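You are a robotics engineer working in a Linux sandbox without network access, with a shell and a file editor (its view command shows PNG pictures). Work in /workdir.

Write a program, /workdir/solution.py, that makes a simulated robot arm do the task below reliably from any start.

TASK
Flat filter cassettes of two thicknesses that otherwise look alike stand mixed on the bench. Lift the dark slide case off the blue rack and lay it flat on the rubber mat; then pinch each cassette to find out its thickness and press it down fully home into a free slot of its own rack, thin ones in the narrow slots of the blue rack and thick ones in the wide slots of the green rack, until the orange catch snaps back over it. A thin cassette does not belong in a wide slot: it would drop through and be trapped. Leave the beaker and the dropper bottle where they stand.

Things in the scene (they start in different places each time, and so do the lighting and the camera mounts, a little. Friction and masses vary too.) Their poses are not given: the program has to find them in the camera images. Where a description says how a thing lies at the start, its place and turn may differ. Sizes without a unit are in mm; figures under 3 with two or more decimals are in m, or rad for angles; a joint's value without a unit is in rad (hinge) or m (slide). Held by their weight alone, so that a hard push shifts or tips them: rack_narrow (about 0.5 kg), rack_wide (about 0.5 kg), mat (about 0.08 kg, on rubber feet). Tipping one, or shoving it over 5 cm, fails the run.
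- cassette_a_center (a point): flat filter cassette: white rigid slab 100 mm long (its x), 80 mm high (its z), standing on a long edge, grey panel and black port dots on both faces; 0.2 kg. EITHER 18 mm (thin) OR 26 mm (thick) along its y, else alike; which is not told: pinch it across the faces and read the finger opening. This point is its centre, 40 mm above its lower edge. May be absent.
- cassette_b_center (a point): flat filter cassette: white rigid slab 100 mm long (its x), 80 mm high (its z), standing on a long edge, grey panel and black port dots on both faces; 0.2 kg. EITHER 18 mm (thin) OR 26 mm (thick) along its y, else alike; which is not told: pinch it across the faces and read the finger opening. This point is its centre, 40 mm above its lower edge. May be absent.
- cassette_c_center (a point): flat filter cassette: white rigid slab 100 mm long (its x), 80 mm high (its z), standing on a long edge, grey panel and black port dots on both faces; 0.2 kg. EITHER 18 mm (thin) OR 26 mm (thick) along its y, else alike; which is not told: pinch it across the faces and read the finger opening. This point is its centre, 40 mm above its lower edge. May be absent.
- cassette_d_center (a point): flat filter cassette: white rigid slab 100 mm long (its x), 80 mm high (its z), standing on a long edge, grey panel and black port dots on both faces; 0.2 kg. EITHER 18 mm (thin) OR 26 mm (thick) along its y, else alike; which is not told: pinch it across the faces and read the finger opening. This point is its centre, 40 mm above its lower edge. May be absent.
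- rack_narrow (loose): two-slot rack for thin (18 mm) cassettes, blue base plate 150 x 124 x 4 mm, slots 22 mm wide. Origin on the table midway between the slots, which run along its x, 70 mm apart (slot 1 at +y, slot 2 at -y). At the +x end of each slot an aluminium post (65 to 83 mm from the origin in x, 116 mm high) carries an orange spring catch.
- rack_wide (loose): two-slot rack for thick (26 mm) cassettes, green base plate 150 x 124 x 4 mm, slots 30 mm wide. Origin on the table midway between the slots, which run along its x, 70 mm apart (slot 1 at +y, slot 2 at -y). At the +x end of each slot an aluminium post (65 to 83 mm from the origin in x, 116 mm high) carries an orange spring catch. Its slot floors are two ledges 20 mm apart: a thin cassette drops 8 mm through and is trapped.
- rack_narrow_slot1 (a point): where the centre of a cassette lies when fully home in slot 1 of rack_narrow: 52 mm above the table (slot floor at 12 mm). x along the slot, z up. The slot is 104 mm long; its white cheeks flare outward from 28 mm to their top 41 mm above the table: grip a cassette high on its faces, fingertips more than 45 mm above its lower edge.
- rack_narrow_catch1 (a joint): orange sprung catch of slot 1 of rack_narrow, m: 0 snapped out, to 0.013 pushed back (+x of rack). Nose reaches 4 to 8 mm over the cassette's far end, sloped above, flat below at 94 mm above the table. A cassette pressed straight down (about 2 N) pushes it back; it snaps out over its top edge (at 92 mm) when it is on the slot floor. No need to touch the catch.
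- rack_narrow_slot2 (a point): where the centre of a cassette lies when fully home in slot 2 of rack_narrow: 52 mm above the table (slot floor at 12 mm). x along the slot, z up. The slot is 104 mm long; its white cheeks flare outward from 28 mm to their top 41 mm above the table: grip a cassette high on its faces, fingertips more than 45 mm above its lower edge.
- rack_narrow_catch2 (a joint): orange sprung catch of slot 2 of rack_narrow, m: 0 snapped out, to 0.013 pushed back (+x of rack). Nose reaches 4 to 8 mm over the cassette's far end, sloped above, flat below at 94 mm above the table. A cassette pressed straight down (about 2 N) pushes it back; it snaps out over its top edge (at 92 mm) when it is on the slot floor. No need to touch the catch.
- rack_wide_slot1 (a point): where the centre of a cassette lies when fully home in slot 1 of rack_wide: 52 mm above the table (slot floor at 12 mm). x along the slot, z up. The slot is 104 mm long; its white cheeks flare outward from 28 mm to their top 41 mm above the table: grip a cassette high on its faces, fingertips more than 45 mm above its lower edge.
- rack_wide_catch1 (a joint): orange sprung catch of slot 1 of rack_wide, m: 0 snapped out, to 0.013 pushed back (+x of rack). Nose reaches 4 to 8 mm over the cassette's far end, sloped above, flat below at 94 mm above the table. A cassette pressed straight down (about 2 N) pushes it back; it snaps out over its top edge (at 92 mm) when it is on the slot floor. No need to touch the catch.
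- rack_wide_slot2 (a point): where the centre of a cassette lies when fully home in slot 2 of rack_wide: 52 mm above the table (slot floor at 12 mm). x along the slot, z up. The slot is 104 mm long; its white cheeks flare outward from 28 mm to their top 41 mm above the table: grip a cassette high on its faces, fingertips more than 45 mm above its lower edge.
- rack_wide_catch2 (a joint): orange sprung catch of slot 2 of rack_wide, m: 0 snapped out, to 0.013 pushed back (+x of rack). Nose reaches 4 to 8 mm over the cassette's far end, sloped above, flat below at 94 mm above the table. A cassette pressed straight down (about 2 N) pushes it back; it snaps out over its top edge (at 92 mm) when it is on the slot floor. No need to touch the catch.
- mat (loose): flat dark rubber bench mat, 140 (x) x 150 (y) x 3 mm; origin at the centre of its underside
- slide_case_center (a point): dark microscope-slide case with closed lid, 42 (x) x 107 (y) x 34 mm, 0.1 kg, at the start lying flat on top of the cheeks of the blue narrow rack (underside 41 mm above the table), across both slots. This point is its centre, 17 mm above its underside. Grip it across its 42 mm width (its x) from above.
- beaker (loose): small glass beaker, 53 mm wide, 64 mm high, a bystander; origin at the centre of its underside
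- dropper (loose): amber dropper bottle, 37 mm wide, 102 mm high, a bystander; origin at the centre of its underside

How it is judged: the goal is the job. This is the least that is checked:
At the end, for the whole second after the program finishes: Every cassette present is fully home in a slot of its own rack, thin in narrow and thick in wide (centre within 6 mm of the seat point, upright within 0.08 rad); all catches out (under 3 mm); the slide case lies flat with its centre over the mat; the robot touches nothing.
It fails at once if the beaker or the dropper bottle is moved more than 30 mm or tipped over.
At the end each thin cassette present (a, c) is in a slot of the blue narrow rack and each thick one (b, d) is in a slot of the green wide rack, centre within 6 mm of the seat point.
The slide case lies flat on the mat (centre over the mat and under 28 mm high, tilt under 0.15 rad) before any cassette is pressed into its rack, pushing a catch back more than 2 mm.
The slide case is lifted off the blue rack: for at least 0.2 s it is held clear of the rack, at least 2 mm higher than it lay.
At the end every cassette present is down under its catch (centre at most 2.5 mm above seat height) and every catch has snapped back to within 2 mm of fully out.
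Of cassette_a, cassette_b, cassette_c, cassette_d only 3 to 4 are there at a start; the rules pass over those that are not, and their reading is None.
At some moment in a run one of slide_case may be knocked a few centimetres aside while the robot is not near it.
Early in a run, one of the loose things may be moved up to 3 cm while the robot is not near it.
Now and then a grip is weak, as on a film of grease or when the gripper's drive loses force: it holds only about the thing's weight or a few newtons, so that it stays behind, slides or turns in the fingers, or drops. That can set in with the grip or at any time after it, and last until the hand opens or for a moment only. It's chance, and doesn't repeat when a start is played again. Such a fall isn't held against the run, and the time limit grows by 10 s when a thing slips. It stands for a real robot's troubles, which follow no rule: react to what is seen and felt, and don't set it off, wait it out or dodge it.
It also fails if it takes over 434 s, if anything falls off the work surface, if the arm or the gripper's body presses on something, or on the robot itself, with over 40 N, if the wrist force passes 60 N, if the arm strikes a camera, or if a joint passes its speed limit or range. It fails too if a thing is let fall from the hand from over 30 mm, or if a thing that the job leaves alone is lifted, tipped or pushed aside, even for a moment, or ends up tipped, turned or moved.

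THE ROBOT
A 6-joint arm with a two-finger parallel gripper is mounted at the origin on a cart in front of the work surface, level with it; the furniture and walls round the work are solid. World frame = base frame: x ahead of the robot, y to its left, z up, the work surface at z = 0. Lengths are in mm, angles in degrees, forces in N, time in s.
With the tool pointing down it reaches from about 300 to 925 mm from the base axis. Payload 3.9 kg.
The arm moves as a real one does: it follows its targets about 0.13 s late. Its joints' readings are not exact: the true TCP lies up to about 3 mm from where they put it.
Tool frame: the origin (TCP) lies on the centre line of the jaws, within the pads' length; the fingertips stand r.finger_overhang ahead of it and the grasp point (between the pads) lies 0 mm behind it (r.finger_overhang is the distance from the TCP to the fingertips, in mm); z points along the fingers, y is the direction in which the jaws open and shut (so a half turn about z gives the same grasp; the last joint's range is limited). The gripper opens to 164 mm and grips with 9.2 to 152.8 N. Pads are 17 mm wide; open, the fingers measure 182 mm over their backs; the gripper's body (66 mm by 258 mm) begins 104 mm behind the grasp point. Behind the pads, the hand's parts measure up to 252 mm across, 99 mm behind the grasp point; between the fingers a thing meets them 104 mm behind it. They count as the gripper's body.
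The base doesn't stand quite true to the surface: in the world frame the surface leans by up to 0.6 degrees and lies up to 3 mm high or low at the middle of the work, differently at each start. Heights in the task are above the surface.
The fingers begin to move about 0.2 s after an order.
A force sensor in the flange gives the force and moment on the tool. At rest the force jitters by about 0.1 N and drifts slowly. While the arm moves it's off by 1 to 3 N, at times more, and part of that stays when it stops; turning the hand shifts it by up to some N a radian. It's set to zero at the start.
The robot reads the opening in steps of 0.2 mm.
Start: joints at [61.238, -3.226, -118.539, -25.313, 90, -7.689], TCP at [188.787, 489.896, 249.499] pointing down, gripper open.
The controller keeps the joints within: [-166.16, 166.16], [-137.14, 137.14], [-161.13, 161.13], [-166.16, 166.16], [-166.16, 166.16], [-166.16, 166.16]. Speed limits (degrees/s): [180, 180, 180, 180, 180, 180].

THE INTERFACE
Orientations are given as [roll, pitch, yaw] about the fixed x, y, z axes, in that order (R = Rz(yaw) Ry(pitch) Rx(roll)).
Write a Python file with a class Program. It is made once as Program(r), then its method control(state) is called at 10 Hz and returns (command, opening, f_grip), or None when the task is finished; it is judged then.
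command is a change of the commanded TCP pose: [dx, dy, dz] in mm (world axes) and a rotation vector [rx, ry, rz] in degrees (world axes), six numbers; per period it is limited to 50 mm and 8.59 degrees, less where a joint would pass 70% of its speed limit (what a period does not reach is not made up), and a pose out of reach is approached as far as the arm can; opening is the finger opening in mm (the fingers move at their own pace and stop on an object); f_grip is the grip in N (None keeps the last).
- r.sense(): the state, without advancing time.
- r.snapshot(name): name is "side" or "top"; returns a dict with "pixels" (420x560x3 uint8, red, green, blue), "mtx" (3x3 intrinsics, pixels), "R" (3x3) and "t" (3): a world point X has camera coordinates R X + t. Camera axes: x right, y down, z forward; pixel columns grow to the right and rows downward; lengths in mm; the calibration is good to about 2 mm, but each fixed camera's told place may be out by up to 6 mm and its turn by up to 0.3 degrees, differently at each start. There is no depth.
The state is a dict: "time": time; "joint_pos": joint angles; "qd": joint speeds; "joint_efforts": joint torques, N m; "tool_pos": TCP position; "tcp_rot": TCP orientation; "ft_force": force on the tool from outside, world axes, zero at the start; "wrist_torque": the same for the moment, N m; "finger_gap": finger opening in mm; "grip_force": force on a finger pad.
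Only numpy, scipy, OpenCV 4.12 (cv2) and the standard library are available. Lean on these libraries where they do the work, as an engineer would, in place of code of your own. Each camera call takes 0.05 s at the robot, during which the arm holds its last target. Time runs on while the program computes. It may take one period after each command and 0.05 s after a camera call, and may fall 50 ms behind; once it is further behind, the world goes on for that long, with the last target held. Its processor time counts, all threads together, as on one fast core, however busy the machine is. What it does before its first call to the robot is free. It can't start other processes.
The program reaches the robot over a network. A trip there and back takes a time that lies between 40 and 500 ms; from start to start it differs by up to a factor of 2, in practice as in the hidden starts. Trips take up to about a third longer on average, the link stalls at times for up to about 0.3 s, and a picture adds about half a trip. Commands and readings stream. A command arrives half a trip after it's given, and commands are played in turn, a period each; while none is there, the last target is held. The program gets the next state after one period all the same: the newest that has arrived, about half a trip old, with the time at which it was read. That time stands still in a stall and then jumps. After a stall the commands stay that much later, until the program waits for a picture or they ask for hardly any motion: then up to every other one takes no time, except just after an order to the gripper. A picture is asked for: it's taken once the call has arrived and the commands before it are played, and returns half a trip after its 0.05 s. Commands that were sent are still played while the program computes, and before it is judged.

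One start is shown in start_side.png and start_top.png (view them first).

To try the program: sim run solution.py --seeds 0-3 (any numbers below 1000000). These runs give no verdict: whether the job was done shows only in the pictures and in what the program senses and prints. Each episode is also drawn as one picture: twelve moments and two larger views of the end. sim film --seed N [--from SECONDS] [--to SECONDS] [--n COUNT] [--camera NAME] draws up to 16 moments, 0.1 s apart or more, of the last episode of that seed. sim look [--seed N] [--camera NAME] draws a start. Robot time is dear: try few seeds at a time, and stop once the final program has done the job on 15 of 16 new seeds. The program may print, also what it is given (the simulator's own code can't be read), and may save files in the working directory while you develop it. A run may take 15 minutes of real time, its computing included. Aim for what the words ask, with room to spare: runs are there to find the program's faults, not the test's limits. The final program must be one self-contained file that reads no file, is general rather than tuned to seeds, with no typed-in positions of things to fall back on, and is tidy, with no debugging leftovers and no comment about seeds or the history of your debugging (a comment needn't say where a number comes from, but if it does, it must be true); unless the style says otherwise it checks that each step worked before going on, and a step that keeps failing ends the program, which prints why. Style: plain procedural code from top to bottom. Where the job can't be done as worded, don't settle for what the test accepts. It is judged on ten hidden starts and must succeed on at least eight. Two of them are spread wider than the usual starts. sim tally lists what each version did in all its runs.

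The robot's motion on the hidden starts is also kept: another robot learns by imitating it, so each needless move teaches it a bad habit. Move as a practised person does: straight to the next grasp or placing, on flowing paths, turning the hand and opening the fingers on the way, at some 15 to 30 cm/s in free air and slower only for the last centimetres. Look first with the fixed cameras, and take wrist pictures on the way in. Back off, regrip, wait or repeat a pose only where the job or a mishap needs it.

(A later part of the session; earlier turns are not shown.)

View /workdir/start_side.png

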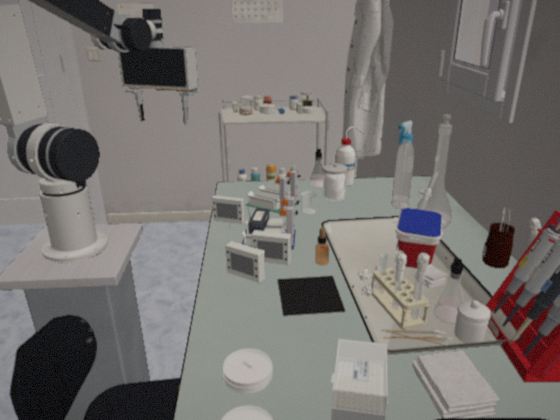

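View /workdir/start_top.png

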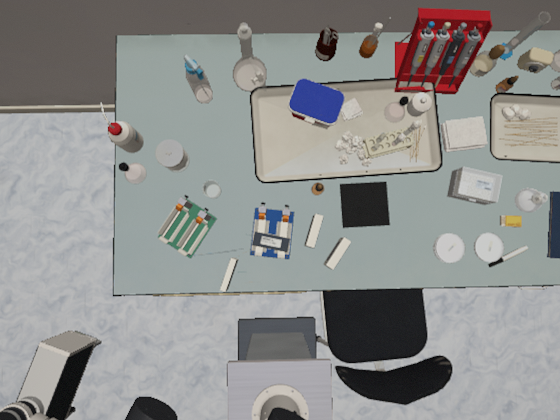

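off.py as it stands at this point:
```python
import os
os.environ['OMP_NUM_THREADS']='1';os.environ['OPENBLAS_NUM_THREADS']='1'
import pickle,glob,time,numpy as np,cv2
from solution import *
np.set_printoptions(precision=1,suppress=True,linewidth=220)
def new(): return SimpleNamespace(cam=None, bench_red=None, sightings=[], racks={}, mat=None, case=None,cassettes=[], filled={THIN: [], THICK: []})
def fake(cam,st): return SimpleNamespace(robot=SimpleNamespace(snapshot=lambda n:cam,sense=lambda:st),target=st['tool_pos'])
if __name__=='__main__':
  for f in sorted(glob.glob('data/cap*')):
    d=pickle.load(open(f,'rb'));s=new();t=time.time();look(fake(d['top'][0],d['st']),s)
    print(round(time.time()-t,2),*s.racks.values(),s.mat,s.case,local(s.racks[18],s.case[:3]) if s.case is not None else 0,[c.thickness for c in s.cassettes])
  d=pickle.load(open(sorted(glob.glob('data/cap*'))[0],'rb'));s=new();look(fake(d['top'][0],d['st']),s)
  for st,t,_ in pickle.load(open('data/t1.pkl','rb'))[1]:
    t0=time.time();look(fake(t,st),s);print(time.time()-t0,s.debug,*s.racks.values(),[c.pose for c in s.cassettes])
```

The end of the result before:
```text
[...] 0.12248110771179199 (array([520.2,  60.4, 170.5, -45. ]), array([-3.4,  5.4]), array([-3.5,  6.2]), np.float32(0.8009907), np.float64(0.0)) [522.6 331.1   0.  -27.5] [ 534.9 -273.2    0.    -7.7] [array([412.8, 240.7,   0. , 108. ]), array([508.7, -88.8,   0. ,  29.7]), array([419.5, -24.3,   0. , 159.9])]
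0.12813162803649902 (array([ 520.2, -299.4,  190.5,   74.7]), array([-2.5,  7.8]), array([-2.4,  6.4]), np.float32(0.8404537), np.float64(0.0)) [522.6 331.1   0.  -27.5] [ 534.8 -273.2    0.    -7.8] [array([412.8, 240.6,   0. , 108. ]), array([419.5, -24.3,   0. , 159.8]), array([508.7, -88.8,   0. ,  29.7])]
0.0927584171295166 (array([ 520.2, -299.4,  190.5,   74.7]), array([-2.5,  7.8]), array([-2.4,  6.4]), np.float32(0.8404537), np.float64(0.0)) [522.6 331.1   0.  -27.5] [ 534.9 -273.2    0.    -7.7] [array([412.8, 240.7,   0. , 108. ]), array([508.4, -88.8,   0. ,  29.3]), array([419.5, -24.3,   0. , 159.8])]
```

```bash
cd /workdir; cat > tail.txt <<'E'

import pickle as _pk, time as _tm
_P=Program; _look=look; _LOG={'ticks':[],'looks':[]}
def look(arm,scene,*a):
    scene.debug=None
    _look(arm,scene,*a)
    import copy
    _LOG['looks'].append(dict(cam=scene.cam,st=arm.state,target=arm.target.copy(),scene=copy.deepcopy({k:v for k,v in vars(scene).items() if k!='cam'})))
_tick=tick
def tick(arm,target=None):
    yield from _tick(arm,target)
    _LOG['ticks'].append((arm.target.copy(),arm.opening,arm.grip,arm.state))
_print=print
def print(*a):
    _print('[%.1f]'%(_LOG['ticks'][-1][3]['time'] if _LOG['ticks'] else 0),*a)
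np.set_printoptions(precision=1,suppress=True)
class Program(_P):
    def control(self,st):
        out=_P.control(self,st)
        if out is None:
            n='data/run_%d.pkl'%(_tm.time_ns()//1000%10**11);_pk.dump(_LOG,open('/workdir/'+n,'wb'));print(n)
        return out
E
cat > dev.sh <<'E'
cat solution.py tail.txt $2 > dev.py; sim run dev.py --seeds $1 --film
E
time sh dev.sh 0-2
```

```text
seed 0: ran (78.61 s, 0.68 s of it while the program computed)
  peaks (forces smoothed over 0.04 s; joint_speed as a share of its limit): {'wrist_N': 21.93, 'joint_speed': 0.47}
  printed:
    [12.6] case 41.664 (np.float64(4.538189046292949), array([-8.2, -5. , 20. ]))
    [18.6] the cassette is not in the fingers
    [26.7] the cassette is not in the fingers
    [35.7] cassette 26 25.823 (np.float64(0.4338359871425439), array([-3.2,  1.1, 10.3]))
    [44.7] cassette 18 18.011 (np.float64(-0.10719960550014207), array([-5. ,  2.5, 15.4]))
    [53.9] case 41.664 (np.float64(0.9601286180282429), array([-5.7, -4.1, 11.7]))
    [63.8] cassette 26 25.823 (np.float64(-1.180818804761799), array([-5.8,  1.9, 16.5]))
    [73.0] cassette 18 18.011 (np.float64(-0.32970108785949037), array([-3.5,  2.4, 13.5]))
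    [76.2] data/run_15027757827.pkl
seed 1: ran (38.21 s, 0.37 s of it while the program computed)
  peaks (forces smoothed over 0.04 s; joint_speed as a share of its limit): {'wrist_N': 22.05, 'joint_speed': 0.38}
  printed:
    [8.5] case 41.664 (np.float64(0.4270439859003119), array([-6.5,  2. , 10.5]))
    [16.3] cassette 26 26.039999999999996 (np.float64(0.5072166844042982), array([-5.2,  3.5, 16.3]))
    [24.6] cassette 18 17.794 (np.float64(0.21136032227303758), array([-4.7, -5. , 15.9]))
    [33.5] cassette 26 26.039999999999996 (np.float64(0.21328288190517242), array([-3.7,  2.8, 11.8]))
    [36.2] data/run_14963576206.pkl
seed 2: ran (52.14 s, 0.52 s of it while the program computed)
  peaks (forces smoothed over 0.04 s; joint_speed as a share of its limit): {'wrist_N': 19.35, 'joint_speed': 0.39}
  printed:
    [9.2] case 41.664 (np.float64(-1.0891892617860073), array([-5. ,  0.6, 11.9]))
    [18.2] cassette 18 17.794 (np.float64(-6.925030426383643), array([-3.4, -2.6, 10.4]))
    [28.1] cassette 26 25.823 (np.float64(-1.335234222632792), array([-1.9,  2.9, 12.1]))
    [36.8] cassette 26 25.823 (np.float64(-8.52155629378359), array([0.6, 1.5, 2.2]))
    [46.7] cassette 18 17.794 (np.float64(4.430627399520489), array([-1.8, -3. , 17.4]))
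    [49.8] data/run_14997936930.pkl
seed 0 drawn, picture: /workdir/pics/film_24_0.png
seed 1 drawn, picture: /workdir/pics/film_24_1.png
seed 2 drawn, picture: /workdir/pics/film_24_2.png
3 run

real	1m57.071s
user	0m0.049s
sys	0m0.007s
```

View /workdir/pics/film_24_0.png

View /workdir/pics/film_24_2.png

```bash
cd /workdir; cat > lg.py <<'E'
import sys
from off import *
L=pickle.load(open(glob.glob('data/run_*%s.pkl'%sys.argv[1])[0],'rb'))
if len(sys.argv)>2:
  for a,b in zip(sys.argv[2::2],sys.argv[3::2]):
    print()
    for t,o,g,s in L['ticks']:
        if float(a)<=s['time']<=float(b): print('%.2f'%s['time'],t[2:3],'%.0f %.0f'%(o,g),s['tool_pos'],s['ft_force'],(s['wrist_torque']*100).round(),'%.1f %.1f'%(s['finger_gap'],s['grip_force']))
else:
  for l in L['looks']:
    s=l['scene'];d=s['debug']
    print('%.1f'%l['st']['time'],*((d[0],d[1],d[2],'%.2f %.0f'%d[3:5]) if d else ()),'|',*s['racks'].values(),s['case'],s['mat'],len(s['cassettes']))
E
for r in 7827 6206 6930; do python3 lg.py $r; echo; done; python3 lg.py 7827 11 19 24.5 27; python3 lg.py 6930 16 19.5 33.5 38
```

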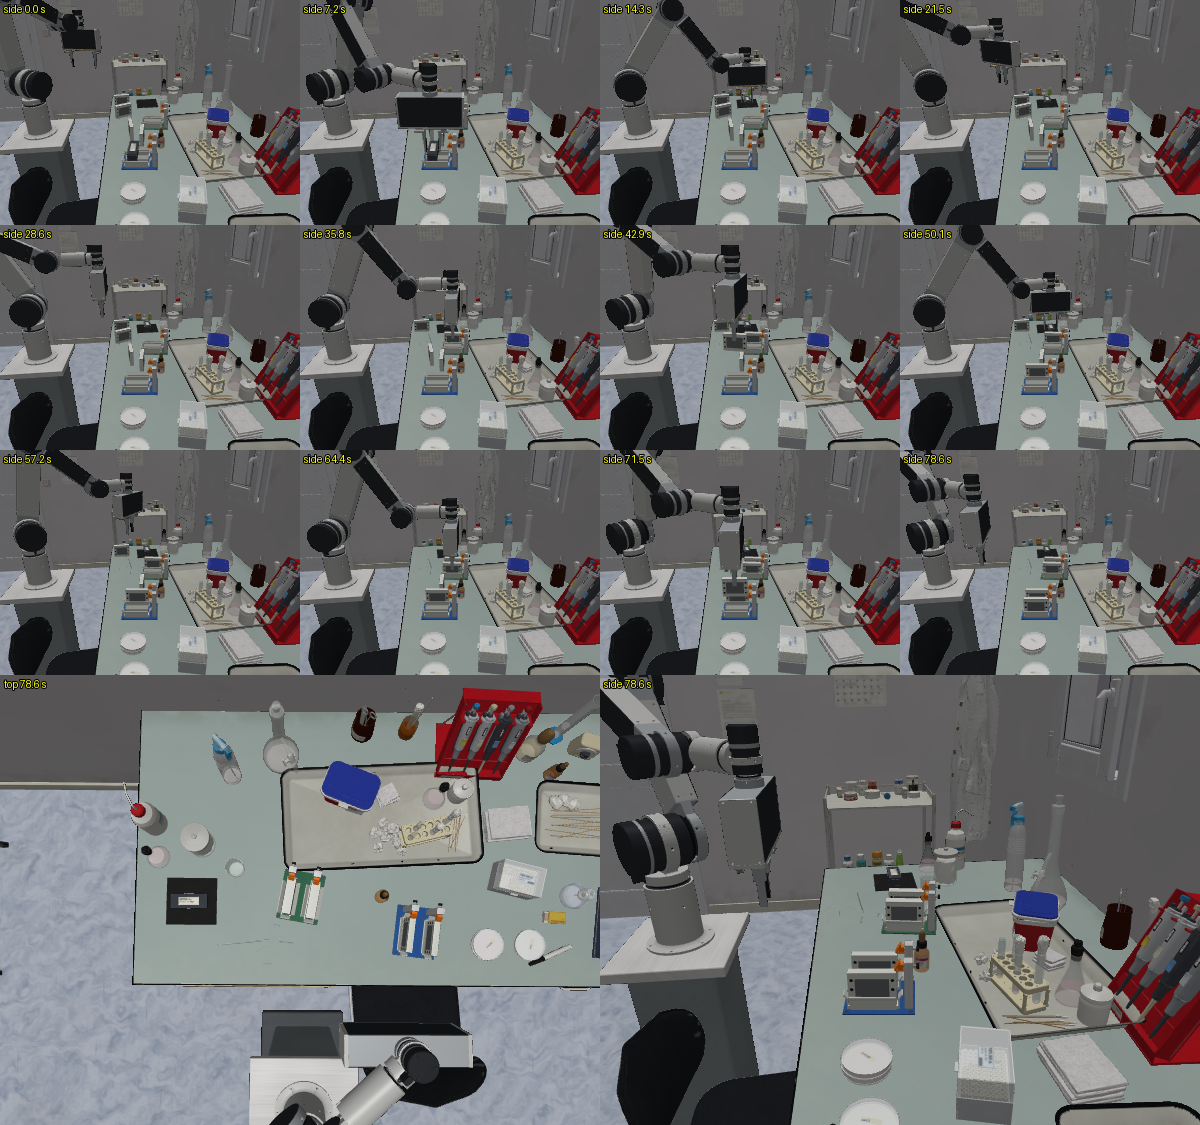

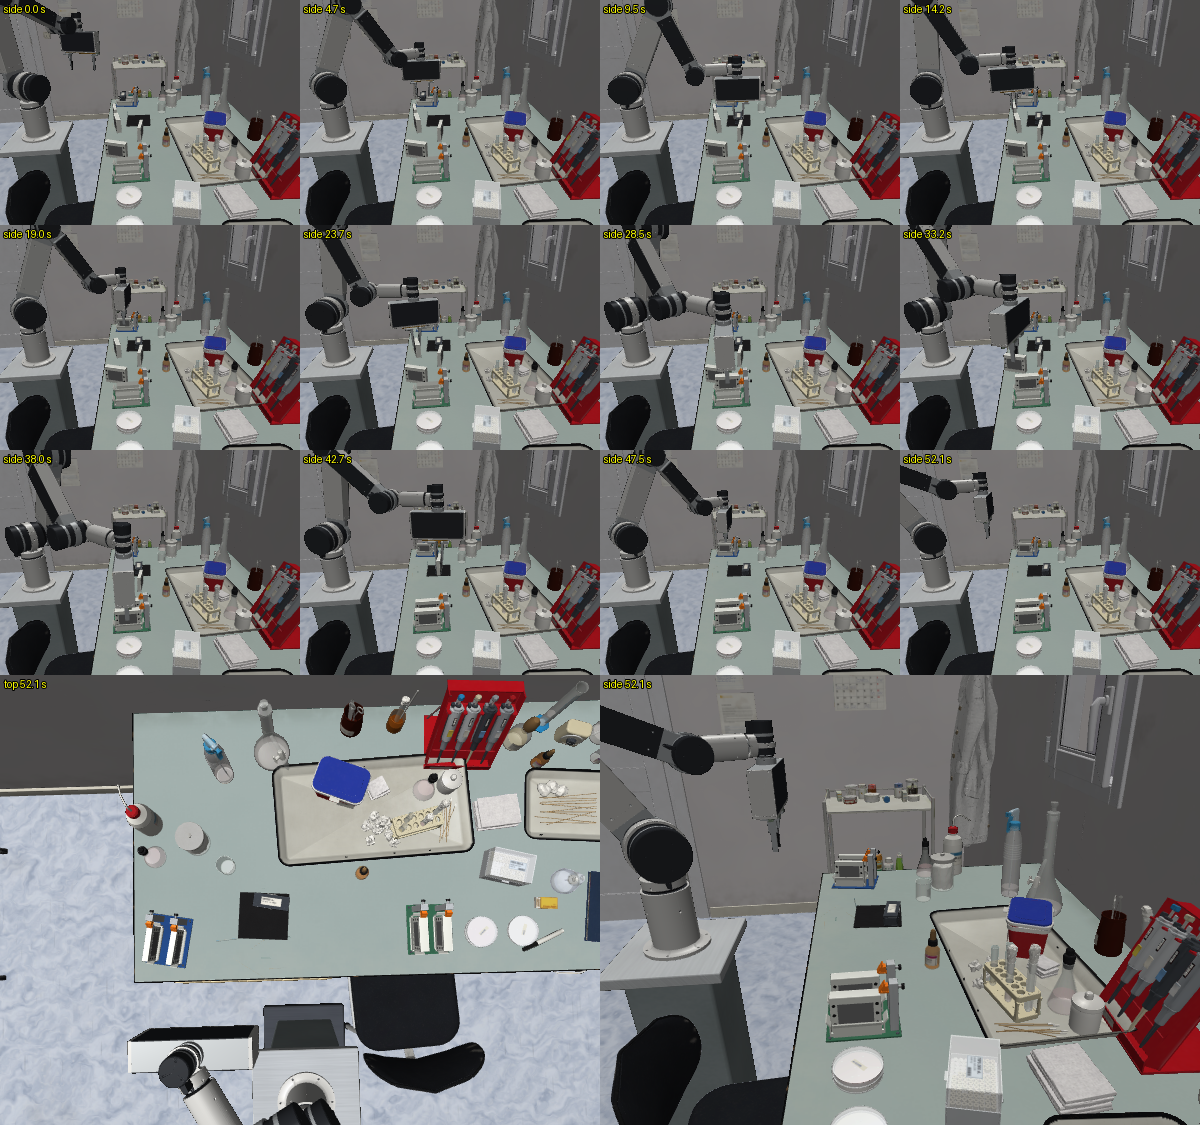

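```text
0.5 | [ 512.3 -328.1    0.    -7.5] [615.4  15.2   0.  -10.1] [ 495.8 -329.5   41.   172. ] [611.4 340.1   0.    0.1] 4
4.4 [ 443.8 -115.5  183.1   78.5] [2.6 3.7] [3.6 3. ] 0.84 5 | [ 512.2 -328.1    0.    -7.5] [615.3  15.2   0.  -10.1] [ 495.8 -329.5   41.   172. ] [611.4 340.1   0.    0.1] 4
7.3 [ 493.  -332.8   68.7   82. ] [2.7 1.8] [2.9 0. ] 0.79 6 | [ 512.2 -328.1    0.    -7.5] [615.3  15.2   0.  -10.1] [ 495.8 -329.5   41.   172. ] [611.4 340.1   0.    0.1] 4
13.5 [608.8 338.4  24.9  90.2] [4.9 2.1] [6.1 2.8] 0.80 10 | [ 512.2 -328.3    0.    -7.4] [615.3  15.2   0.  -10.1] [611.4 340.1   3.    0.1] [611.4 340.1   0.    0.1] 4
17.5 [437.8 320.2  66.8 179.5] [4.1 1.6] [ 4.3 -0.9] 0.73 8 | [ 512.2 -328.3    0.    -7.4] [615.3  15.2   0.  -10.1] [615.2 341.3   3.  180.1] [611.4 341.1   0.    0.1] 4
22.7 [286.  195.6 200.6   0. ] [3.8 2.3] [3.4 0.8] 0.78 6 | [ 512.2 -328.3    0.    -7.4] [615.3  15.2   0.  -10.1] [615.2 341.3   3.  180.1] [611.4 341.1   0.    0.1] 4
25.5 [448.3 147.4  66.7  24.3] [3.8 1.2] [2.7 3.4] 0.81 7 | [ 512.2 -328.3    0.    -7.4] [615.3  15.2   0.  -10.1] [614.8 341.3   3.  181. ] [611.4 341.1   0.    0.1] 4
29.1 [335.2  87.7 200.5  -0. ] [4.3 1.6] [3.6 1.4] 0.83 5 | [ 512.2 -328.3    0.    -7.4] [615.3  15.2   0.  -10.1] [614.8 341.3   3.  181. ] [611.4 341.1   0.    0.1] 4
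31.6 [447.7 146.8  66.7  24.4] [4.2 1.2] [3.  3.4] 0.81 7 | [ 512.2 -328.3    0.    -7.4] [615.3  15.2   0.  -10.1] [614.8 341.3   3.  181. ] [611.4 341.1   0.    0.1] 4
36.8 [618.3  47.4  69.7 -10.1] [5.5 1.1] [5.1 1.6] 0.76 7 | [ 512.2 -328.3    0.    -7.4] [615.3  15.2   0.  -10.1] [614.8 341.3   3.  181. ] [611.4 341.1   0.    0.1] 3
40.3 [ 488.6 -104.4   66.8  -86.2] [2.7 1.2] [4.  1.2] 0.78 7 | [ 512.2 -328.3    0.    -7.4] [616.3  14.9   0.  -10.3] [614.8 341.3   3.  181. ] [611.4 341.1   0.    0.1] 3
45.7 [ 514.  -294.8   69.6   -7.4] [3.1 0.3] [3.4 1.7] 0.70 6 | [ 512.2 -328.3    0.    -7.4] [616.4  14.9   0.  -10.3] [633.8 283.3   3.  180.1] [611.4 341.1   0.    0.1] 2
50.5 [629.3 282.   30.7 -89.9] [4.3 1.5] [5.6 1.5] 0.80 7 | [ 511.5 -328.     0.    -7.1] [616.4  14.9   0.  -10.3] [633.8 283.3   3.  180.1] [611.4 341.1   0.    0.1] 2
54.9 [607.  340.3  22.6 -89.9] [4.8 1.9] [6.  2.6] 0.79 9 | [ 511.5 -328.     0.    -7.1] [616.4  14.9   0.  -10.3] [ 611.4  341.1    3.  -179.9] [611.4 341.1   0.    0.1] 2
58.8 [437.8 318.9  66.7  -0.5] [4.1 1.6] [ 4.1 -0.7] 0.72 7 | [ 511.5 -328.     0.    -7.1] [616.4  14.9   0.  -10.3] [612.1 341.3   3.  180.1] [614.6 341.3   0.    0.1] 2
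64.7 [606.3 -21.2  69.5 -10.3] [4.8 1. ] [4.8 0.7] 0.73 5 | [ 511.5 -328.     0.    -7.1] [616.4  14.9   0.  -10.3] [612.1 341.3   3.  180.1] [614.6 341.3   0.    0.1] 1
68.4 [ 539.1 -179.2   66.8  -97.3] [2.5 0. ] [2.9 0.3] 0.81 7 | [ 511.4 -328.2    0.    -7. ] [616.2  15.    0.  -10.4] [612.1 341.3   3.  180.1] [614.6 341.3   0.    0.1] 1
74.1 [ 504.4 -363.7   69.5  173. ] [ 2.6 -0.1] [0.6 2. ] 0.67 4 | [ 511.4 -328.2    0.    -7. ] [616.2  15.    0.  -10.4] [612.1 341.3   3.  180.1] [614.6 341.3   0.    0.1] 0
77.0 [ 281.5 -206.4  200.5  180. ] [1.8 0.3] [2.3 0.3] 0.70 5 | [ 511.5 -327.7    0.    -7.2] [616.2  14.9   0.  -10.4] [612.1 341.3   3.  180.1] [614.6 341.3   0.    0.1] 0

0.3 | [522.6 331.    0.  -27.5] [ 534.9 -273.2    0.    -7.7] [508.2 346.4  41.  148.1] [601.   70.4   0.    3.5] 3
2.1 [369.4 408.9 198.   62.8] [-4.2  1.9] [-3.4  5.9] 0.77 5 | [522.6 331.1   0.  -27.5] [ 534.9 -273.2    0.    -7.7] [508.2 346.4  41.  148.1] [601.   70.4   0.    3.5] 3
4.5 [512.7 344.9  68.7  58.1] [-3.5  4.4] [-2.2  5.8] 0.76 7 | [522.6 331.1   0.  -27.5] [ 534.9 -273.2    0.    -7.7] [508.2 346.4  41.  148.1] [600.9  70.4   0.    3.3] 3
9.2 [604.6  66.8  25.1  93.3] [-5.   7.9] [-2.   7.5] 0.80 9 | [522.6 331.1   0.  -27.5] [ 534.9 -273.2    0.    -7.7] [600.9  70.4   3.    3.3] [600.9  70.4   0.    3.3] 3
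12.5 [512.6 -94.8  66.9  29.7] [-4.7  6.8] [-4.6  7. ] 0.80 8 | [522.6 331.1   0.  -27.5] [ 534.9 -273.1    0.    -7.7] [600.3  68.9   3.  183.3] [602.3  70.4   0.    3.5] 3
17.1 [ 544.2 -244.6   71.5   -7.7] [-3.1  7.1] [-3.1  8.3] 0.78 6 | [522.6 331.1   0.  -27.5] [ 534.9 -273.1    0.    -7.7] [600.2  68.9   3.  183.3] [602.2  70.4   0.    3.3] 2
20.1 [423.8 -30.5  66.8 -20.2] [-4.   7.1] [-4.5  6.5] 0.80 7 | [522.6 331.1   0.  -27.5] [ 535.2 -272.9    0.    -7.9] [600.3  68.9   3.  183.3] [602.3  70.4   0.    3.5] 2
25.3 [510.4 296.1  71.7 -27.5] [-4.2  6.2] [-4.4  5.6] 0.75 8 | [522.6 331.1   0.  -27.5] [ 535.2 -272.9    0.    -7.9] [599.9  68.8   3.  183.7] [602.4  70.4   0.    3.5] 1
28.1 [417.2 236.4  66.8 -72. ] [-3.7  5.3] [-3.9  7.5] 0.79 8 | [522.6 331.1   0.  -27.5] [ 535.2 -272.9    0.    -7.9] [599.9  68.8   3.  183.7] [602.4  70.4   0.    3.5] 1
34.2 [ 534.6 -314.4   71.9   -7.9] [-3.5  7.2] [-3.5  8.1] 0.70 9 | [524.2 330.8   0.  -26.9] [ 535.2 -272.9    0.    -7.9] [600.3  68.9   3.  183.3] [602.2  70.4   0.    3.3] 0
36.7 [ 305.8 -184.1  200.6    0. ] [-3.   6.8] [-3.3  6.2] 0.75 5 | [524.3 330.8   0.  -27. ] [ 535.2 -272.7    0.    -8. ] [600.2  68.9   3.  183.3] [602.2  70.4   0.    3.3] 0

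0.4 | [476.1 406.4   0.   -9.5] [ 487.  -379.9    0.     0. ] [458.5 408.4  41.  178.3] [553.9 116.4   0.   -4.1] 4
2.3 [295.5 457.7 213.3  76.6] [1.8 3.6] [4.1 4.2] 0.80 4 | [476.1 406.9   0.   -9.5] [ 487.  -379.9    0.     0. ] [458.5 408.4  41.  178.3] [553.9 116.4   0.   -4.1] 4
5.1 [456.1 404.9  68.7  88.3] [3.6 2.7] [5.4 3.5] 0.80 7 | [476.1 406.9   0.   -9.5] [ 486.9 -379.9    0.     0. ] [458.5 408.4  41.  178.3] [553.9 116.4   0.   -4.1] 4
10.2 [550.6 113.8  21.6  85.9] [3.2 2.6] [6.6 2.1] 0.80 7 | [476.2 407.    0.   -9.6] [ 487.  -379.9    0.     0. ] [553.9 116.4   3.   -4.1] [553.9 116.4   0.   -4.1] 4
13.3 [409.2 164.6  66.8  97.4] [3.4 1.8] [6.  2.4] 0.79 8 | [476.2 407.1   0.   -9.6] [ 487.  -379.9    0.     0. ] [554.7 115.7   3.  174.2] [553.9 116.4   0.   -4.1] 4
19.0 [466.6 370.1  69.7 170.5] [3.4 2.6] [4.2 0.8] 0.74 7 | [476.2 407.1   0.   -9.6] [ 487.  -379.9    0.     0. ] [554.7 115.7   3.  174.2] [555.1 116.6   0.   -4. ] 3
22.9 [428.1  18.8  66.8 101.2] [2.7 2.1] [5.1 2. ] 0.76 8 | [476.7 406.6   0.   -9. ] [ 487.  -379.9    0.     0. ] [554.7 115.7   3.  174.2] [555.1 116.6   0.   -4. ] 3
29.1 [ 483.5 -346.9   69.6    0. ] [4.  0.5] [3.5 2.2] 0.75 5 | [476.7 406.5   0.   -9. ] [ 487.  -379.9    0.     0. ] [554.9 115.7   3.  174.5] [555.1 116.6   0.   -4. ] 2
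32.0 [ 433.1 -255.5   66.8  -21. ] [3.8 1.5] [3.  3.2] 0.75 7 | [476.7 406.4   0.   -9. ] [ 487.9 -378.8    0.    -0.5] [554.9 115.7   3.  174.5] [555.1 116.6   0.   -4. ] 2
37.6 [ 484.2 -415.3   69.5   -0.5] [4.2 1.3] [3.3 2.6] 0.68 5 | [476.7 406.4   0.   -9. ] [ 487.9 -378.8    0.    -0.5] [554.9 115.7   3.  174.5] [555.1 116.6   0.   -4. ] 1
41.5 [550.3 -88.6  66.7  79.3] [3.5 1. ] [6.5 1. ] 0.81 7 | [476.7 406.4   0.   -9. ] [ 489.7 -378.9    0.    -0.1] [554.9 115.7   3.  174.5] [555.1 116.6   0.   -4. ] 1
47.6 [478.7 438.7  72.8  -9. ] [3.2 4. ] [4.8 2. ] 0.70 7 | [476.7 406.4   0.   -9. ] [ 489.7 -378.9    0.    -0.1] [597.2  89.    3.  170.2] [556.7 115.4   0.   -3.9] 0
50.6 [254.7 234.  200.5  -0. ] [3.  2.3] [3.2 0.9] 0.78 6 | [478.9 406.    0.  -10. ] [ 489.7 -378.9    0.    -0.2] [597.2  89.    3.  170.2] [556.2 115.4   0.   -4.8] 0


11.06 [115.9] 0 20 [597.7 276.5 175.9] [-2.6  0.5 -0.5] [7. 9. 1.] 41.7 20.0
11.07 [100.9] 0 20 [598.4 280.9 175.3] [-3.4  0.5 -1.9] [6. 9. 2.] 41.7 20.0
11.18 [85.9] 0 20 [602.3 304.8 170.8] [-4.   1.2 -1. ] [14.  7.  1.] 41.7 20.0
11.33 [70.9] 0 20 [606.3 330.  161.4] [-3.7  1.9 -0.5] [24.  8.  1.] 41.7 20.0
11.46 [56.7] 0 20 [608.8 336.9 150.6] [-2.2  0.5  0.2] [9. 4. 1.] 41.7 20.0
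11.56 [48.1] 0 20 [609.5 337.8 137.6] [-3.5  0.1 -0.1] [ 3. 11.  0.] 41.7 20.0
11.66 [43.5] 0 10 [609.5 337.9 122.8] [-3.  -0.3 -0.2] [ 1. 11.  1.] 41.7 20.0
11.74 [39.] 0 10 [609.5 337.9 110.3] [-3.  -1.  -0.7] [-1. 11.  2.] 41.7 20.0
11.84 [34.5] 0 10 [609.5 337.9  95.3] [-3.5 -0.7 -0.7] [-1. 11.  1.] 41.7 20.0
11.92 [31.4] 0 10 [609.5 337.9  84.1] [-2.3  0.2 -0.3] [ 2. 10. -0.] 41.7 20.0
12.02 [30.2] 0 10 [609.4 337.9  69.3] [-3.2 -0.6 -1.8] [-2.  9.  2.] 41.7 20.0
12.12 [29.] 0 10 [609.2 337.8  56.9] [-2.7  0.1 -1.7] [2. 9. 0.] 41.9 10.0
12.18 [27.8] 0 10 [609.1 337.7  51.7] [-3.3 -0.1 -2.4] [ 0. 11.  2.] 41.9 10.0
12.28 [26.6] 0 10 [609.1 337.7  45.6] [-3.7  0.6 -1.1] [ 1. 14.  0.] 41.9 10.0
12.43 [25.4] 0 10 [609.1 337.8  38.2] [-3.2  0.5 -1. ] [1. 9. 0.] 41.9 10.0
12.57 [24.2] 0 10 [609.8 338.1  34.5] [-11.9  -3.1  19.4] [-100.  259.   -0.] 41.9 10.0
12.64 [24.2] 60 10 [610.3 338.5  33.9] [-13.3  -2.1  20.4] [-65. 294.   1.] 41.9 10.0
12.74 [24.2] 60 10 [610.3 338.8  32.7] [-12.9  -1.7  20.4] [-48. 286.  -1.] 41.9 10.0
13.69 [27.7] 60 10 [608.7 338.2  24.7] [-3.2  0.6  0.5] [ 1. 13.  1.] 59.7 0.0
13.77 [36.4] 60 10 [608.8 338.1  24.7] [-3.4  0.4  0.3] [ 1. 11.  1.] 59.7 0.0
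13.87 [51.5] 60 10 [608.7 337.9  24.6] [-3.4  0.4  0.4] [ 1. 11.  0.] 59.7 0.0
13.96 [72.8] 60 10 [608.8 337.8  24.6] [-3.8  0.5  0.6] [ 1. 13.  2.] 59.7 0.0
14.08 [98.9] 60 10 [608.8 337.7  24.6] [-3.3  0.6  0.8] [2. 9. 0.] 59.7 0.0
14.18 [121.1] 60 10 [608.1 337.4  25. ] [-3.2  0.2  0.1] [ 0. 11.  0.] 59.7 0.0
14.29 [137.3] 46 10 [607.9 337.3  26.8] [-2.9  0.7 -1.3] [2. 8. 0.] 59.7 0.0
14.37 [148.9] 46 10 [607.4 337.1  30.3] [-3.6  0.2 -2.1] [ 0. 11.  0.] 59.7 0.0
14.47 [157.9] 46 10 [607.8 337.3  41.2] [-2.8  0.1 -1.4] [1. 8. 1.] 59.7 0.0
14.53 [164.] 46 10 [608.1 337.4  50.6] [-3.2  0.4 -1.2] [ 1. 10.  0.] 59.7 0.0
14.62 [167.8] 46 10 [608.3 337.5  70.7] [-3.5 -0.3 -1.9] [ 0. 10.  2.] 59.7 0.0
14.78 [170.3] 46 10 [609.  337.8 108.4] [-3.2  0.1  1.3] [-1. 10. -0.] 59.7 0.0
14.86 [171.8] 46 10 [609.1 337.8 123.5] [-3.6 -0.1  0.3] [2. 8. 0.] 59.7 0.0
14.96 [172.6] 46 10 [608.  337.4 139. ] [-2.9  0.7  0.8] [ 5.  2. -0.] 57.3 0.0
15.07 [172.7] 46 10 [603.  336.4 152.1] [-2.5  0.5  1. ] [ 1. -2. -0.] 47.5 0.0
15.18 [172.1] 46 10 [591.1 335.2 161.8] [-3.8  0.6  0.4] [-2. 10. -0.] 46.2 0.0
15.28 [170.7] 46 10 [578.6 333.9 167.1] [-4.5 -0.3  0.1] [-3. 14. -1.] 46.0 0.0
15.38 [168.4] 46 10 [566.4 332.5 169.8] [-5.6 -1.9  0.1] [-6. 22. -0.] 46.0 0.0
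15.49 [164.9] 46 10 [551.2 331.  172.3] [-7.  -1.9  0.5] [-7. 22.  0.] 46.0 0.0
15.59 [159.5] 46 10 [538.2 329.7 173.5] [-7.2 -3.   0.2] [-9. 26. -1.] 46.0 0.0
15.69 [151.2] 46 10 [525.2 328.4 173.9] [-7.5 -3.5 -0.4] [-9. 27. -2.] 46.0 0.0
15.76 [140.3] 46 10 [516.6 327.5 173.8] [-7.3 -3.4 -0.3] [-12.  29.  -1.] 46.0 0.0
15.85 [125.6] 46 10 [504.8 326.3 173.1] [-8.8 -4.2  0. ] [-16.  31.  -3.] 46.0 0.0
15.97 [107.4] 46 10 [488.5 324.7 171.1] [-9.3 -4.9 -0.2] [-20.  30.  -3.] 46.0 0.0
16.07 [94.7] 46 10 [475.6 323.4 168.3] [-8.9 -6.8  0.7] [-24.  32.  -4.] 46.0 0.0
16.18 [85.8] 46 10 [462.8 322.2 164. ] [-10.   -7.8   0.9] [-27.  35.  -4.] 46.0 0.0
16.29 [77.2] 46 10 [449.4 320.9 156. ] [-10.6  -9.5   0.7] [-33.  47.  -3.] 46.0 0.0
16.38 [69.] 46 10 [442.7 320.3 147.8] [-11.3  -9.6   0.9] [-34.  46.  -5.] 46.0 0.0
16.48 [66.] 46 10 [440.  320.1 135.5] [-10.1  -9.4   0.7] [-32.  41.  -6.] 46.0 0.0
16.59 [66.] 0 20 [439.3 320.  118.1] [-10.4  -9.5  -0.6] [-32.  36.  -7.] 46.0 0.0
16.69 [66.] 0 20 [438.9 319.9 103.5] [-10.9  -8.9  -0.9] [-33.  37.  -7.] 46.0 0.0
17.52 [66.] 0 20 [437.8 320.2  66.8] [-10.8 -10.4   2.5] [-60.  55.  -7.] 26.0 19.8
17.62 [69.8] 0 20 [437.8 320.2  66.7] [ -9.8 -10.2   0.9] [-38.  29.  -4.] 25.8 12.9
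17.74 [79.] 0 20 [437.7 320.2  66.6] [-10.1  -9.7   1. ] [-27.  29.  -6.] 26.0 11.8
17.94 [95.3] 0 20 [437.6 320.2  66.5] [-9.9 -9.5  0.9] [-20.  28.  -5.] 26.0 11.8
18.00 [118.] 0 20 [437.6 320.2  66.5] [-9.6 -9.2  1.2] [-19.  27.  -5.] 26.0 11.8
18.12 [145.6] 0 20 [437.6 320.1  66.5] [-9.6 -9.1  1. ] [-17.  27.  -6.] 26.0 11.8
18.22 [169.4] 0 20 [437.1 319.8  66.7] [-10.   -9.8  -1.7] [-26.  28.  -8.] 26.0 11.8
18.32 [186.7] 0 20 [436.  319.3  70.3] [-10.   -9.9  -2.6] [-29.  36.  -7.] 26.0 11.8
18.38 [197.6] 0 20 [436.3 319.4  75.5] [-9.6 -9.2 -2.1] [-39.  33.  -7.] 26.0 11.8
18.51 [205.] 0 20 [436.6 319.6  95.2] [-10.2  -9.5  -2.8] [-36.  33.  -6.] 25.4 11.5
18.64 [210.7] 0 20 [437.3 320.  125.5] [-10.6  -9.1   1.7] [-34.  36.  -6.] 2.0 0.0
18.74 [210.7] 44 20 [437.5 320.1 145. ] [-10.   -9.7  -0.5] [-32.  35.  -5.] 0.4 0.0
18.84 [210.7] 44 20 [437.4 320.  164.9] [-10.2  -8.9  -0.4] [-33.  34.  -6.] 0.4 0.0
18.94 [210.7] 44 20 [437.5 320.1 182.5] [-9.5 -9.3  0.7] [-33.  32.  -6.] 0.4 0.0

24.50 [66.] 0 20 [447.6 147.3 128.1] [ 4.7 -3.4 -1.7] [-12. -17.  -4.] 46.0 0.0
24.57 [66.] 0 20 [448.2 147.3 126.3] [ 5.1 -2.7  3. ] [-10. -17.  -4.] 46.0 0.0
25.64 [66.] 0 20 [448.2 147.4  66.6] [ 3.7 -3.1  3.1] [-15.  17.  -4.] 25.8 19.9
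25.74 [69.8] 0 20 [448.3 147.4  66.6] [ 5.3 -2.7  2. ] [  3. -15.  -5.] 25.8 12.6
25.78 [78.8] 0 20 [448.2 147.4  66.6] [ 5.3 -2.7  1.9] [  2. -17.  -5.] 26.0 12.2
26.01 [94.8] 0 20 [448.3 147.4  66.6] [ 5.1 -3.2  1.7] [ -0. -18.  -3.] 26.0 12.1
26.07 [117.1] 0 20 [448.2 147.4  66.6] [ 5.3 -3.1  1.8] [  0. -18.  -5.] 26.0 12.1
26.18 [144.4] 0 20 [448.2 147.4  66.5] [ 5.6 -2.8  1.4] [  4. -33.  -4.] 26.0 12.1
26.24 [169.9] 0 20 [448.2 147.4  66.5] [ 5.8 -2.8  0.4] [  6. -34.  -4.] 26.0 12.1
26.34 [189.2] 0 20 [446.8 147.1  67.5] [ 5.  -3.8 -2.9] [-17. -22.  -5.] 26.0 12.1
26.48 [202.9] 0 20 [446.7 147.   78.3] [ 5.  -3.2 -2.5] [ -9. -16.  -4.] 25.8 12.1
26.57 [213.9] 0 20 [447.  147.1  91.7] [ 5.3 -3.8 -2.9] [-17. -21.  -4.] 25.8 12.0
26.68 [221.5] 0 20 [447.5 147.2 112.3] [ 4.8 -2.6 -1.7] [-13. -20.  -4.] 5.4 0.0
26.81 [221.5] 44 20 [448.2 147.3 146.1] [ 4.4 -3.6 -0.8] [-12. -20.  -4.] 0.4 0.0
26.91 [221.5] 44 20 [448.4 147.3 170. ] [ 5.  -2.3  0.1] [-12. -20.  -5.] 0.4 0.0
26.92 [221.5] 44 20 [448.4 147.3 171.7] [ 4.8 -3.   0.2] [-13. -15.  -4.] 0.4 0.0
26.92 [221.5] 44 20 [448.4 147.3 171.7] [ 4.8 -3.   0.2] [-13. -15.  -4.] 0.4 0.0

16.03 [108.6] 0 20 [465.3 366.9 196.5] [-0.8  3.4 -0.1] [14. -9.  5.] 17.8 20.0
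16.23 [104.2] 0 20 [466.3 369.8 169.2] [-1.3  2.1 -0.4] [ 3. 25.  2.] 17.8 20.0
16.33 [99.7] 0 20 [466.3 369.9 154.4] [-1.8  3.1 -0.9] [ 1. 25.  4.] 17.8 20.0
16.43 [95.3] 0 20 [466.4 370.  139.7] [-1.4  3.2 -1.2] [1. 2. 3.] 17.8 20.0
16.53 [90.9] 0 10 [466.2 369.8 126. ] [-1.5  2.4 -1.9] [-2.  1.  3.] 17.8 20.0
16.62 [86.4] 0 10 [466.  369.7 116.5] [-1.7  2.9 -3. ] [-3.  0.  2.] 17.8 20.0
16.73 [82.] 0 10 [466.2 369.9 110.1] [-2.3  2.2 -1.8] [ 2. 15.  2.] 17.8 20.0
16.79 [79.3] 0 10 [466.3 369.9 106.8] [-2.   2.4 -1.6] [ 1. 20.  3.] 17.8 20.0
16.79 [78.1] 0 10 [466.3 369.9 106.8] [-2.   2.4 -1.6] [ 1. 20.  3.] 17.8 20.0
16.92 [76.9] 0 10 [466.5 370.  101. ] [-0.5  1.8  0.6] [ -4. -29.   2.] 18.0 10.0
17.08 [75.7] 0 10 [466.8 370.2  93.9] [-0.6  3.1 -0.8] [-10. -26.   3.] 18.0 10.0
17.19 [74.5] 0 10 [466.2 369.9  88.7] [-1.1  2.2 -0.8] [ -7. -10.   4.] 18.0 10.0
17.32 [73.4] 0 10 [466.5 370.   84.3] [-1.4  2.5  1.3] [-19.   3.   4.] 18.0 10.0
17.42 [72.2] 0 10 [466.4 369.9  81.1] [-1.3  2.5  0.5] [-8.  0.  3.] 18.0 10.0
17.52 [71.] 0 10 [466.4 370.   79.3] [-1.   2.2  1. ] [-11.   1.   4.] 18.0 10.0
17.59 [69.8] 0 10 [466.5 370.   78.3] [-0.7  2.1  1. ] [-14.   2.   2.] 18.0 10.0
17.69 [69.] 0 10 [466.5 370.   77. ] [-1.3  2.   1.3] [-16.   2.   1.] 18.0 10.0
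17.77 [69.] 0 10 [466.4 370.   76.1] [-1.3  2.2  0.8] [-15.   3.   2.] 18.0 10.0
17.87 [69.] 0 10 [466.4 369.9  74.9] [-1.2  2.4  1.3] [-15.   1.   3.] 18.0 10.0
18.02 [69.] 0 10 [466.4 369.9  73. ] [-1.2  1.9  1.4] [-13.   1.   2.] 18.0 10.0
18.12 [69.] 0 10 [466.4 370.   71.8] [-1.3  2.4  1.4] [-14.   1.   4.] 18.0 10.0
18.20 [69.] 0 10 [466.5 370.   71.1] [-4.2  0.8 10.3] [-52.  70.   3.] 18.0 10.0
18.30 [69.] 36 10 [467.2 370.5  71.1] [-4.   1.6 13. ] [-44.  82.   3.] 18.0 10.0
18.43 [69.] 36 10 [467.6 370.6  71. ] [-5.3  0.9 14.6] [-58. 105.   4.] 18.0 10.0
19.17 [72.2] 36 10 [466.4 369.9  69.3] [-1.5  2.9  0.4] [-4. -1.  4.] 35.8 0.0
19.29 [81.6] 36 10 [466.4 369.8  69.3] [-1.4  3.   0.3] [-4. -1.  3.] 35.8 0.0
19.44 [97.4] 36 10 [466.4 369.8  69.3] [-0.9  2.8  0. ] [-3. -1.  3.] 35.8 0.0

33.60 [218.8] 0 20 [ 435.9 -262.7  205.4] [-3.3  1.7 -1.4] [28.  6. -3.] 25.8 20.0
33.70 [208.5] 0 20 [ 441.1 -278.   216.9] [-4.3  0.7 -1. ] [18.  2. -5.] 25.8 20.0
33.80 [195.] 0 20 [ 448.1 -299.5  224. ] [-3.1 -0.3 -0.9] [ 6. -1. -3.] 25.8 20.0
33.86 [180.3] 0 20 [ 452.7 -313.3  226.4] [-3.8 -0.8 -1.7] [ 2. -3. -4.] 25.8 20.0
33.94 [165.6] 0 20 [ 459.2 -333.8  227.6] [-1.8 -2.2 -1.7] [-0. -3. -3.] 25.8 20.0
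34.09 [151.] 0 20 [ 470.7 -370.3  223.7] [-1.8 -0.9 -0.4] [-9. -7. -3.] 25.8 20.0
34.15 [136.3] 0 20 [ 474.8 -383.4  219.9] [-2.1 -1.6 -0.3] [-16.  -8.  -3.] 25.8 20.0
34.23 [122.1] 0 20 [ 479.7 -398.7  212.4] [-0.4 -4.  -1.1] [-31. -12.  -1.] 25.8 20.0
34.35 [112.7] 0 20 [ 483.3 -410.6  198.1] [-2.3 -2.3 -1.1] [-21.  -9.  -4.] 25.8 20.0
34.47 [107.9] 0 20 [ 484.9 -414.1  182.4] [-1.7 -1.7 -2.1] [-7. -6. -2.] 25.8 20.0
34.58 [103.5] 0 20 [ 484.9 -414.4  168.3] [-3.6 -0.4 -0.8] [ 0. 25. -4.] 25.8 20.0
34.71 [99.1] 0 20 [ 485.1 -414.7  150.4] [-3.1 -1.9 -1.8] [-1. 31. -3.] 25.8 20.0
34.74 [94.7] 0 20 [ 485.1 -414.7  145.7] [-3.9 -1.1 -2.1] [ 0. 25. -3.] 25.8 20.0
34.84 [90.3] 0 10 [ 485.1 -414.7  131.4] [-2.5 -1.9 -2.1] [-4.  1. -4.] 25.8 20.0
34.98 [85.9] 0 10 [ 484.9 -414.5  116.8] [-2.3 -0.9 -2.6] [-0. -4. -3.] 25.8 20.0
35.10 [81.5] 0 10 [ 484.8 -414.8  109.1] [-1.9 -1.3 -2.1] [-2. -3. -2.] 25.8 20.0
35.17 [79.2] 0 10 [ 484.7 -415.1  105.5] [-2.2 -1.  -2.2] [-2. -4. -4.] 25.8 20.0
35.27 [78.] 0 10 [ 484.6 -415.2  100.9] [-1.7 -1.6 -1.8] [-2. -3. -3.] 25.8 20.0
35.40 [76.8] 0 10 [ 485.  -415.6   95.8] [-0.4 -1.2  1.8] [  4. -56.  -3.] 26.0 10.0
35.47 [75.7] 0 10 [ 484.9 -415.6   92.9] [-2.5 -1.7 -0.4] [-24.   1.  -1.] 26.0 10.0
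35.57 [74.5] 0 10 [ 484.3 -415.3   87.8] [-2.9 -2.1  0.1] [-13.   4.  -0.] 25.8 10.0
35.69 [73.3] 0 10 [ 484.2 -415.3   82.7] [-1.4 -0.9  0.4] [ 9. -3.  0.] 26.0 10.0
35.77 [72.1] 0 10 [ 484.2 -415.3   80.6] [-1.6 -0.8  0.6] [ 8. -4.  0.] 26.0 10.0
35.87 [71.] 0 10 [ 484.2 -415.3   79. ] [-1.4 -0.7  1. ] [13. -3. -1.] 26.0 10.0
35.99 [69.8] 0 10 [ 484.3 -415.3   77.7] [-1.5 -0.5  1.2] [20. -4. -2.] 26.0 10.0
36.09 [69.] 0 10 [ 484.3 -415.3   76.5] [-2.4 -0.3  0.9] [19. -3. -4.] 26.0 10.0
36.19 [69.] 0 10 [ 484.3 -415.4   75.4] [-2.3 -0.6  1.5] [19. -3. -2.] 26.0 10.0
36.25 [69.] 0 10 [ 484.3 -415.3   74.7] [-2.  -0.4  1.3] [19. -4. -2.] 26.0 10.0
36.35 [69.] 0 10 [ 484.2 -415.4   73.4] [-2.4 -0.8  1.3] [18. -5. -3.] 26.0 10.0
36.50 [69.] 0 10 [ 484.3 -415.3   71.7] [-2.2 -0.8  1.1] [16. -5. -1.] 26.0 10.0
36.57 [69.] 0 10 [ 484.2 -415.4   70.9] [-2.1 -1.2  1.4] [17. -3. -2.] 26.0 10.0
36.69 [69.] 0 10 [ 484.2 -415.3   69.8] [-2.4 -1.1  1.3] [11. -3. -3.] 26.0 10.0
36.79 [69.] 0 10 [ 484.2 -415.3   69.5] [-1.7 -0.8  1.1] [14. -2. -2.] 26.0 10.0
36.91 [69.] 44 10 [ 484.2 -415.3   69.5] [-1.9 -1.2  1.2] [17. -2. -1.] 26.0 10.0
36.95 [69.] 44 10 [ 484.3 -415.3   69.5] [-2.1 -1.   1.4] [16. -2. -2.] 26.0 10.0
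37.59 [72.2] 44 10 [ 484.2 -415.3   69.5] [-1.8 -1.5  0.4] [-2. -3. -2.] 42.5 0.0
37.86 [81.4] 44 10 [ 484.2 -415.3   69.4] [-1.9 -1.4  0.4] [-2. -4. -3.] 43.8 0.0
37.96 [97.] 44 10 [ 484.2 -415.3   69.4] [-1.9 -1.4  0.7] [-2. -3. -2.] 43.8 0.0
```

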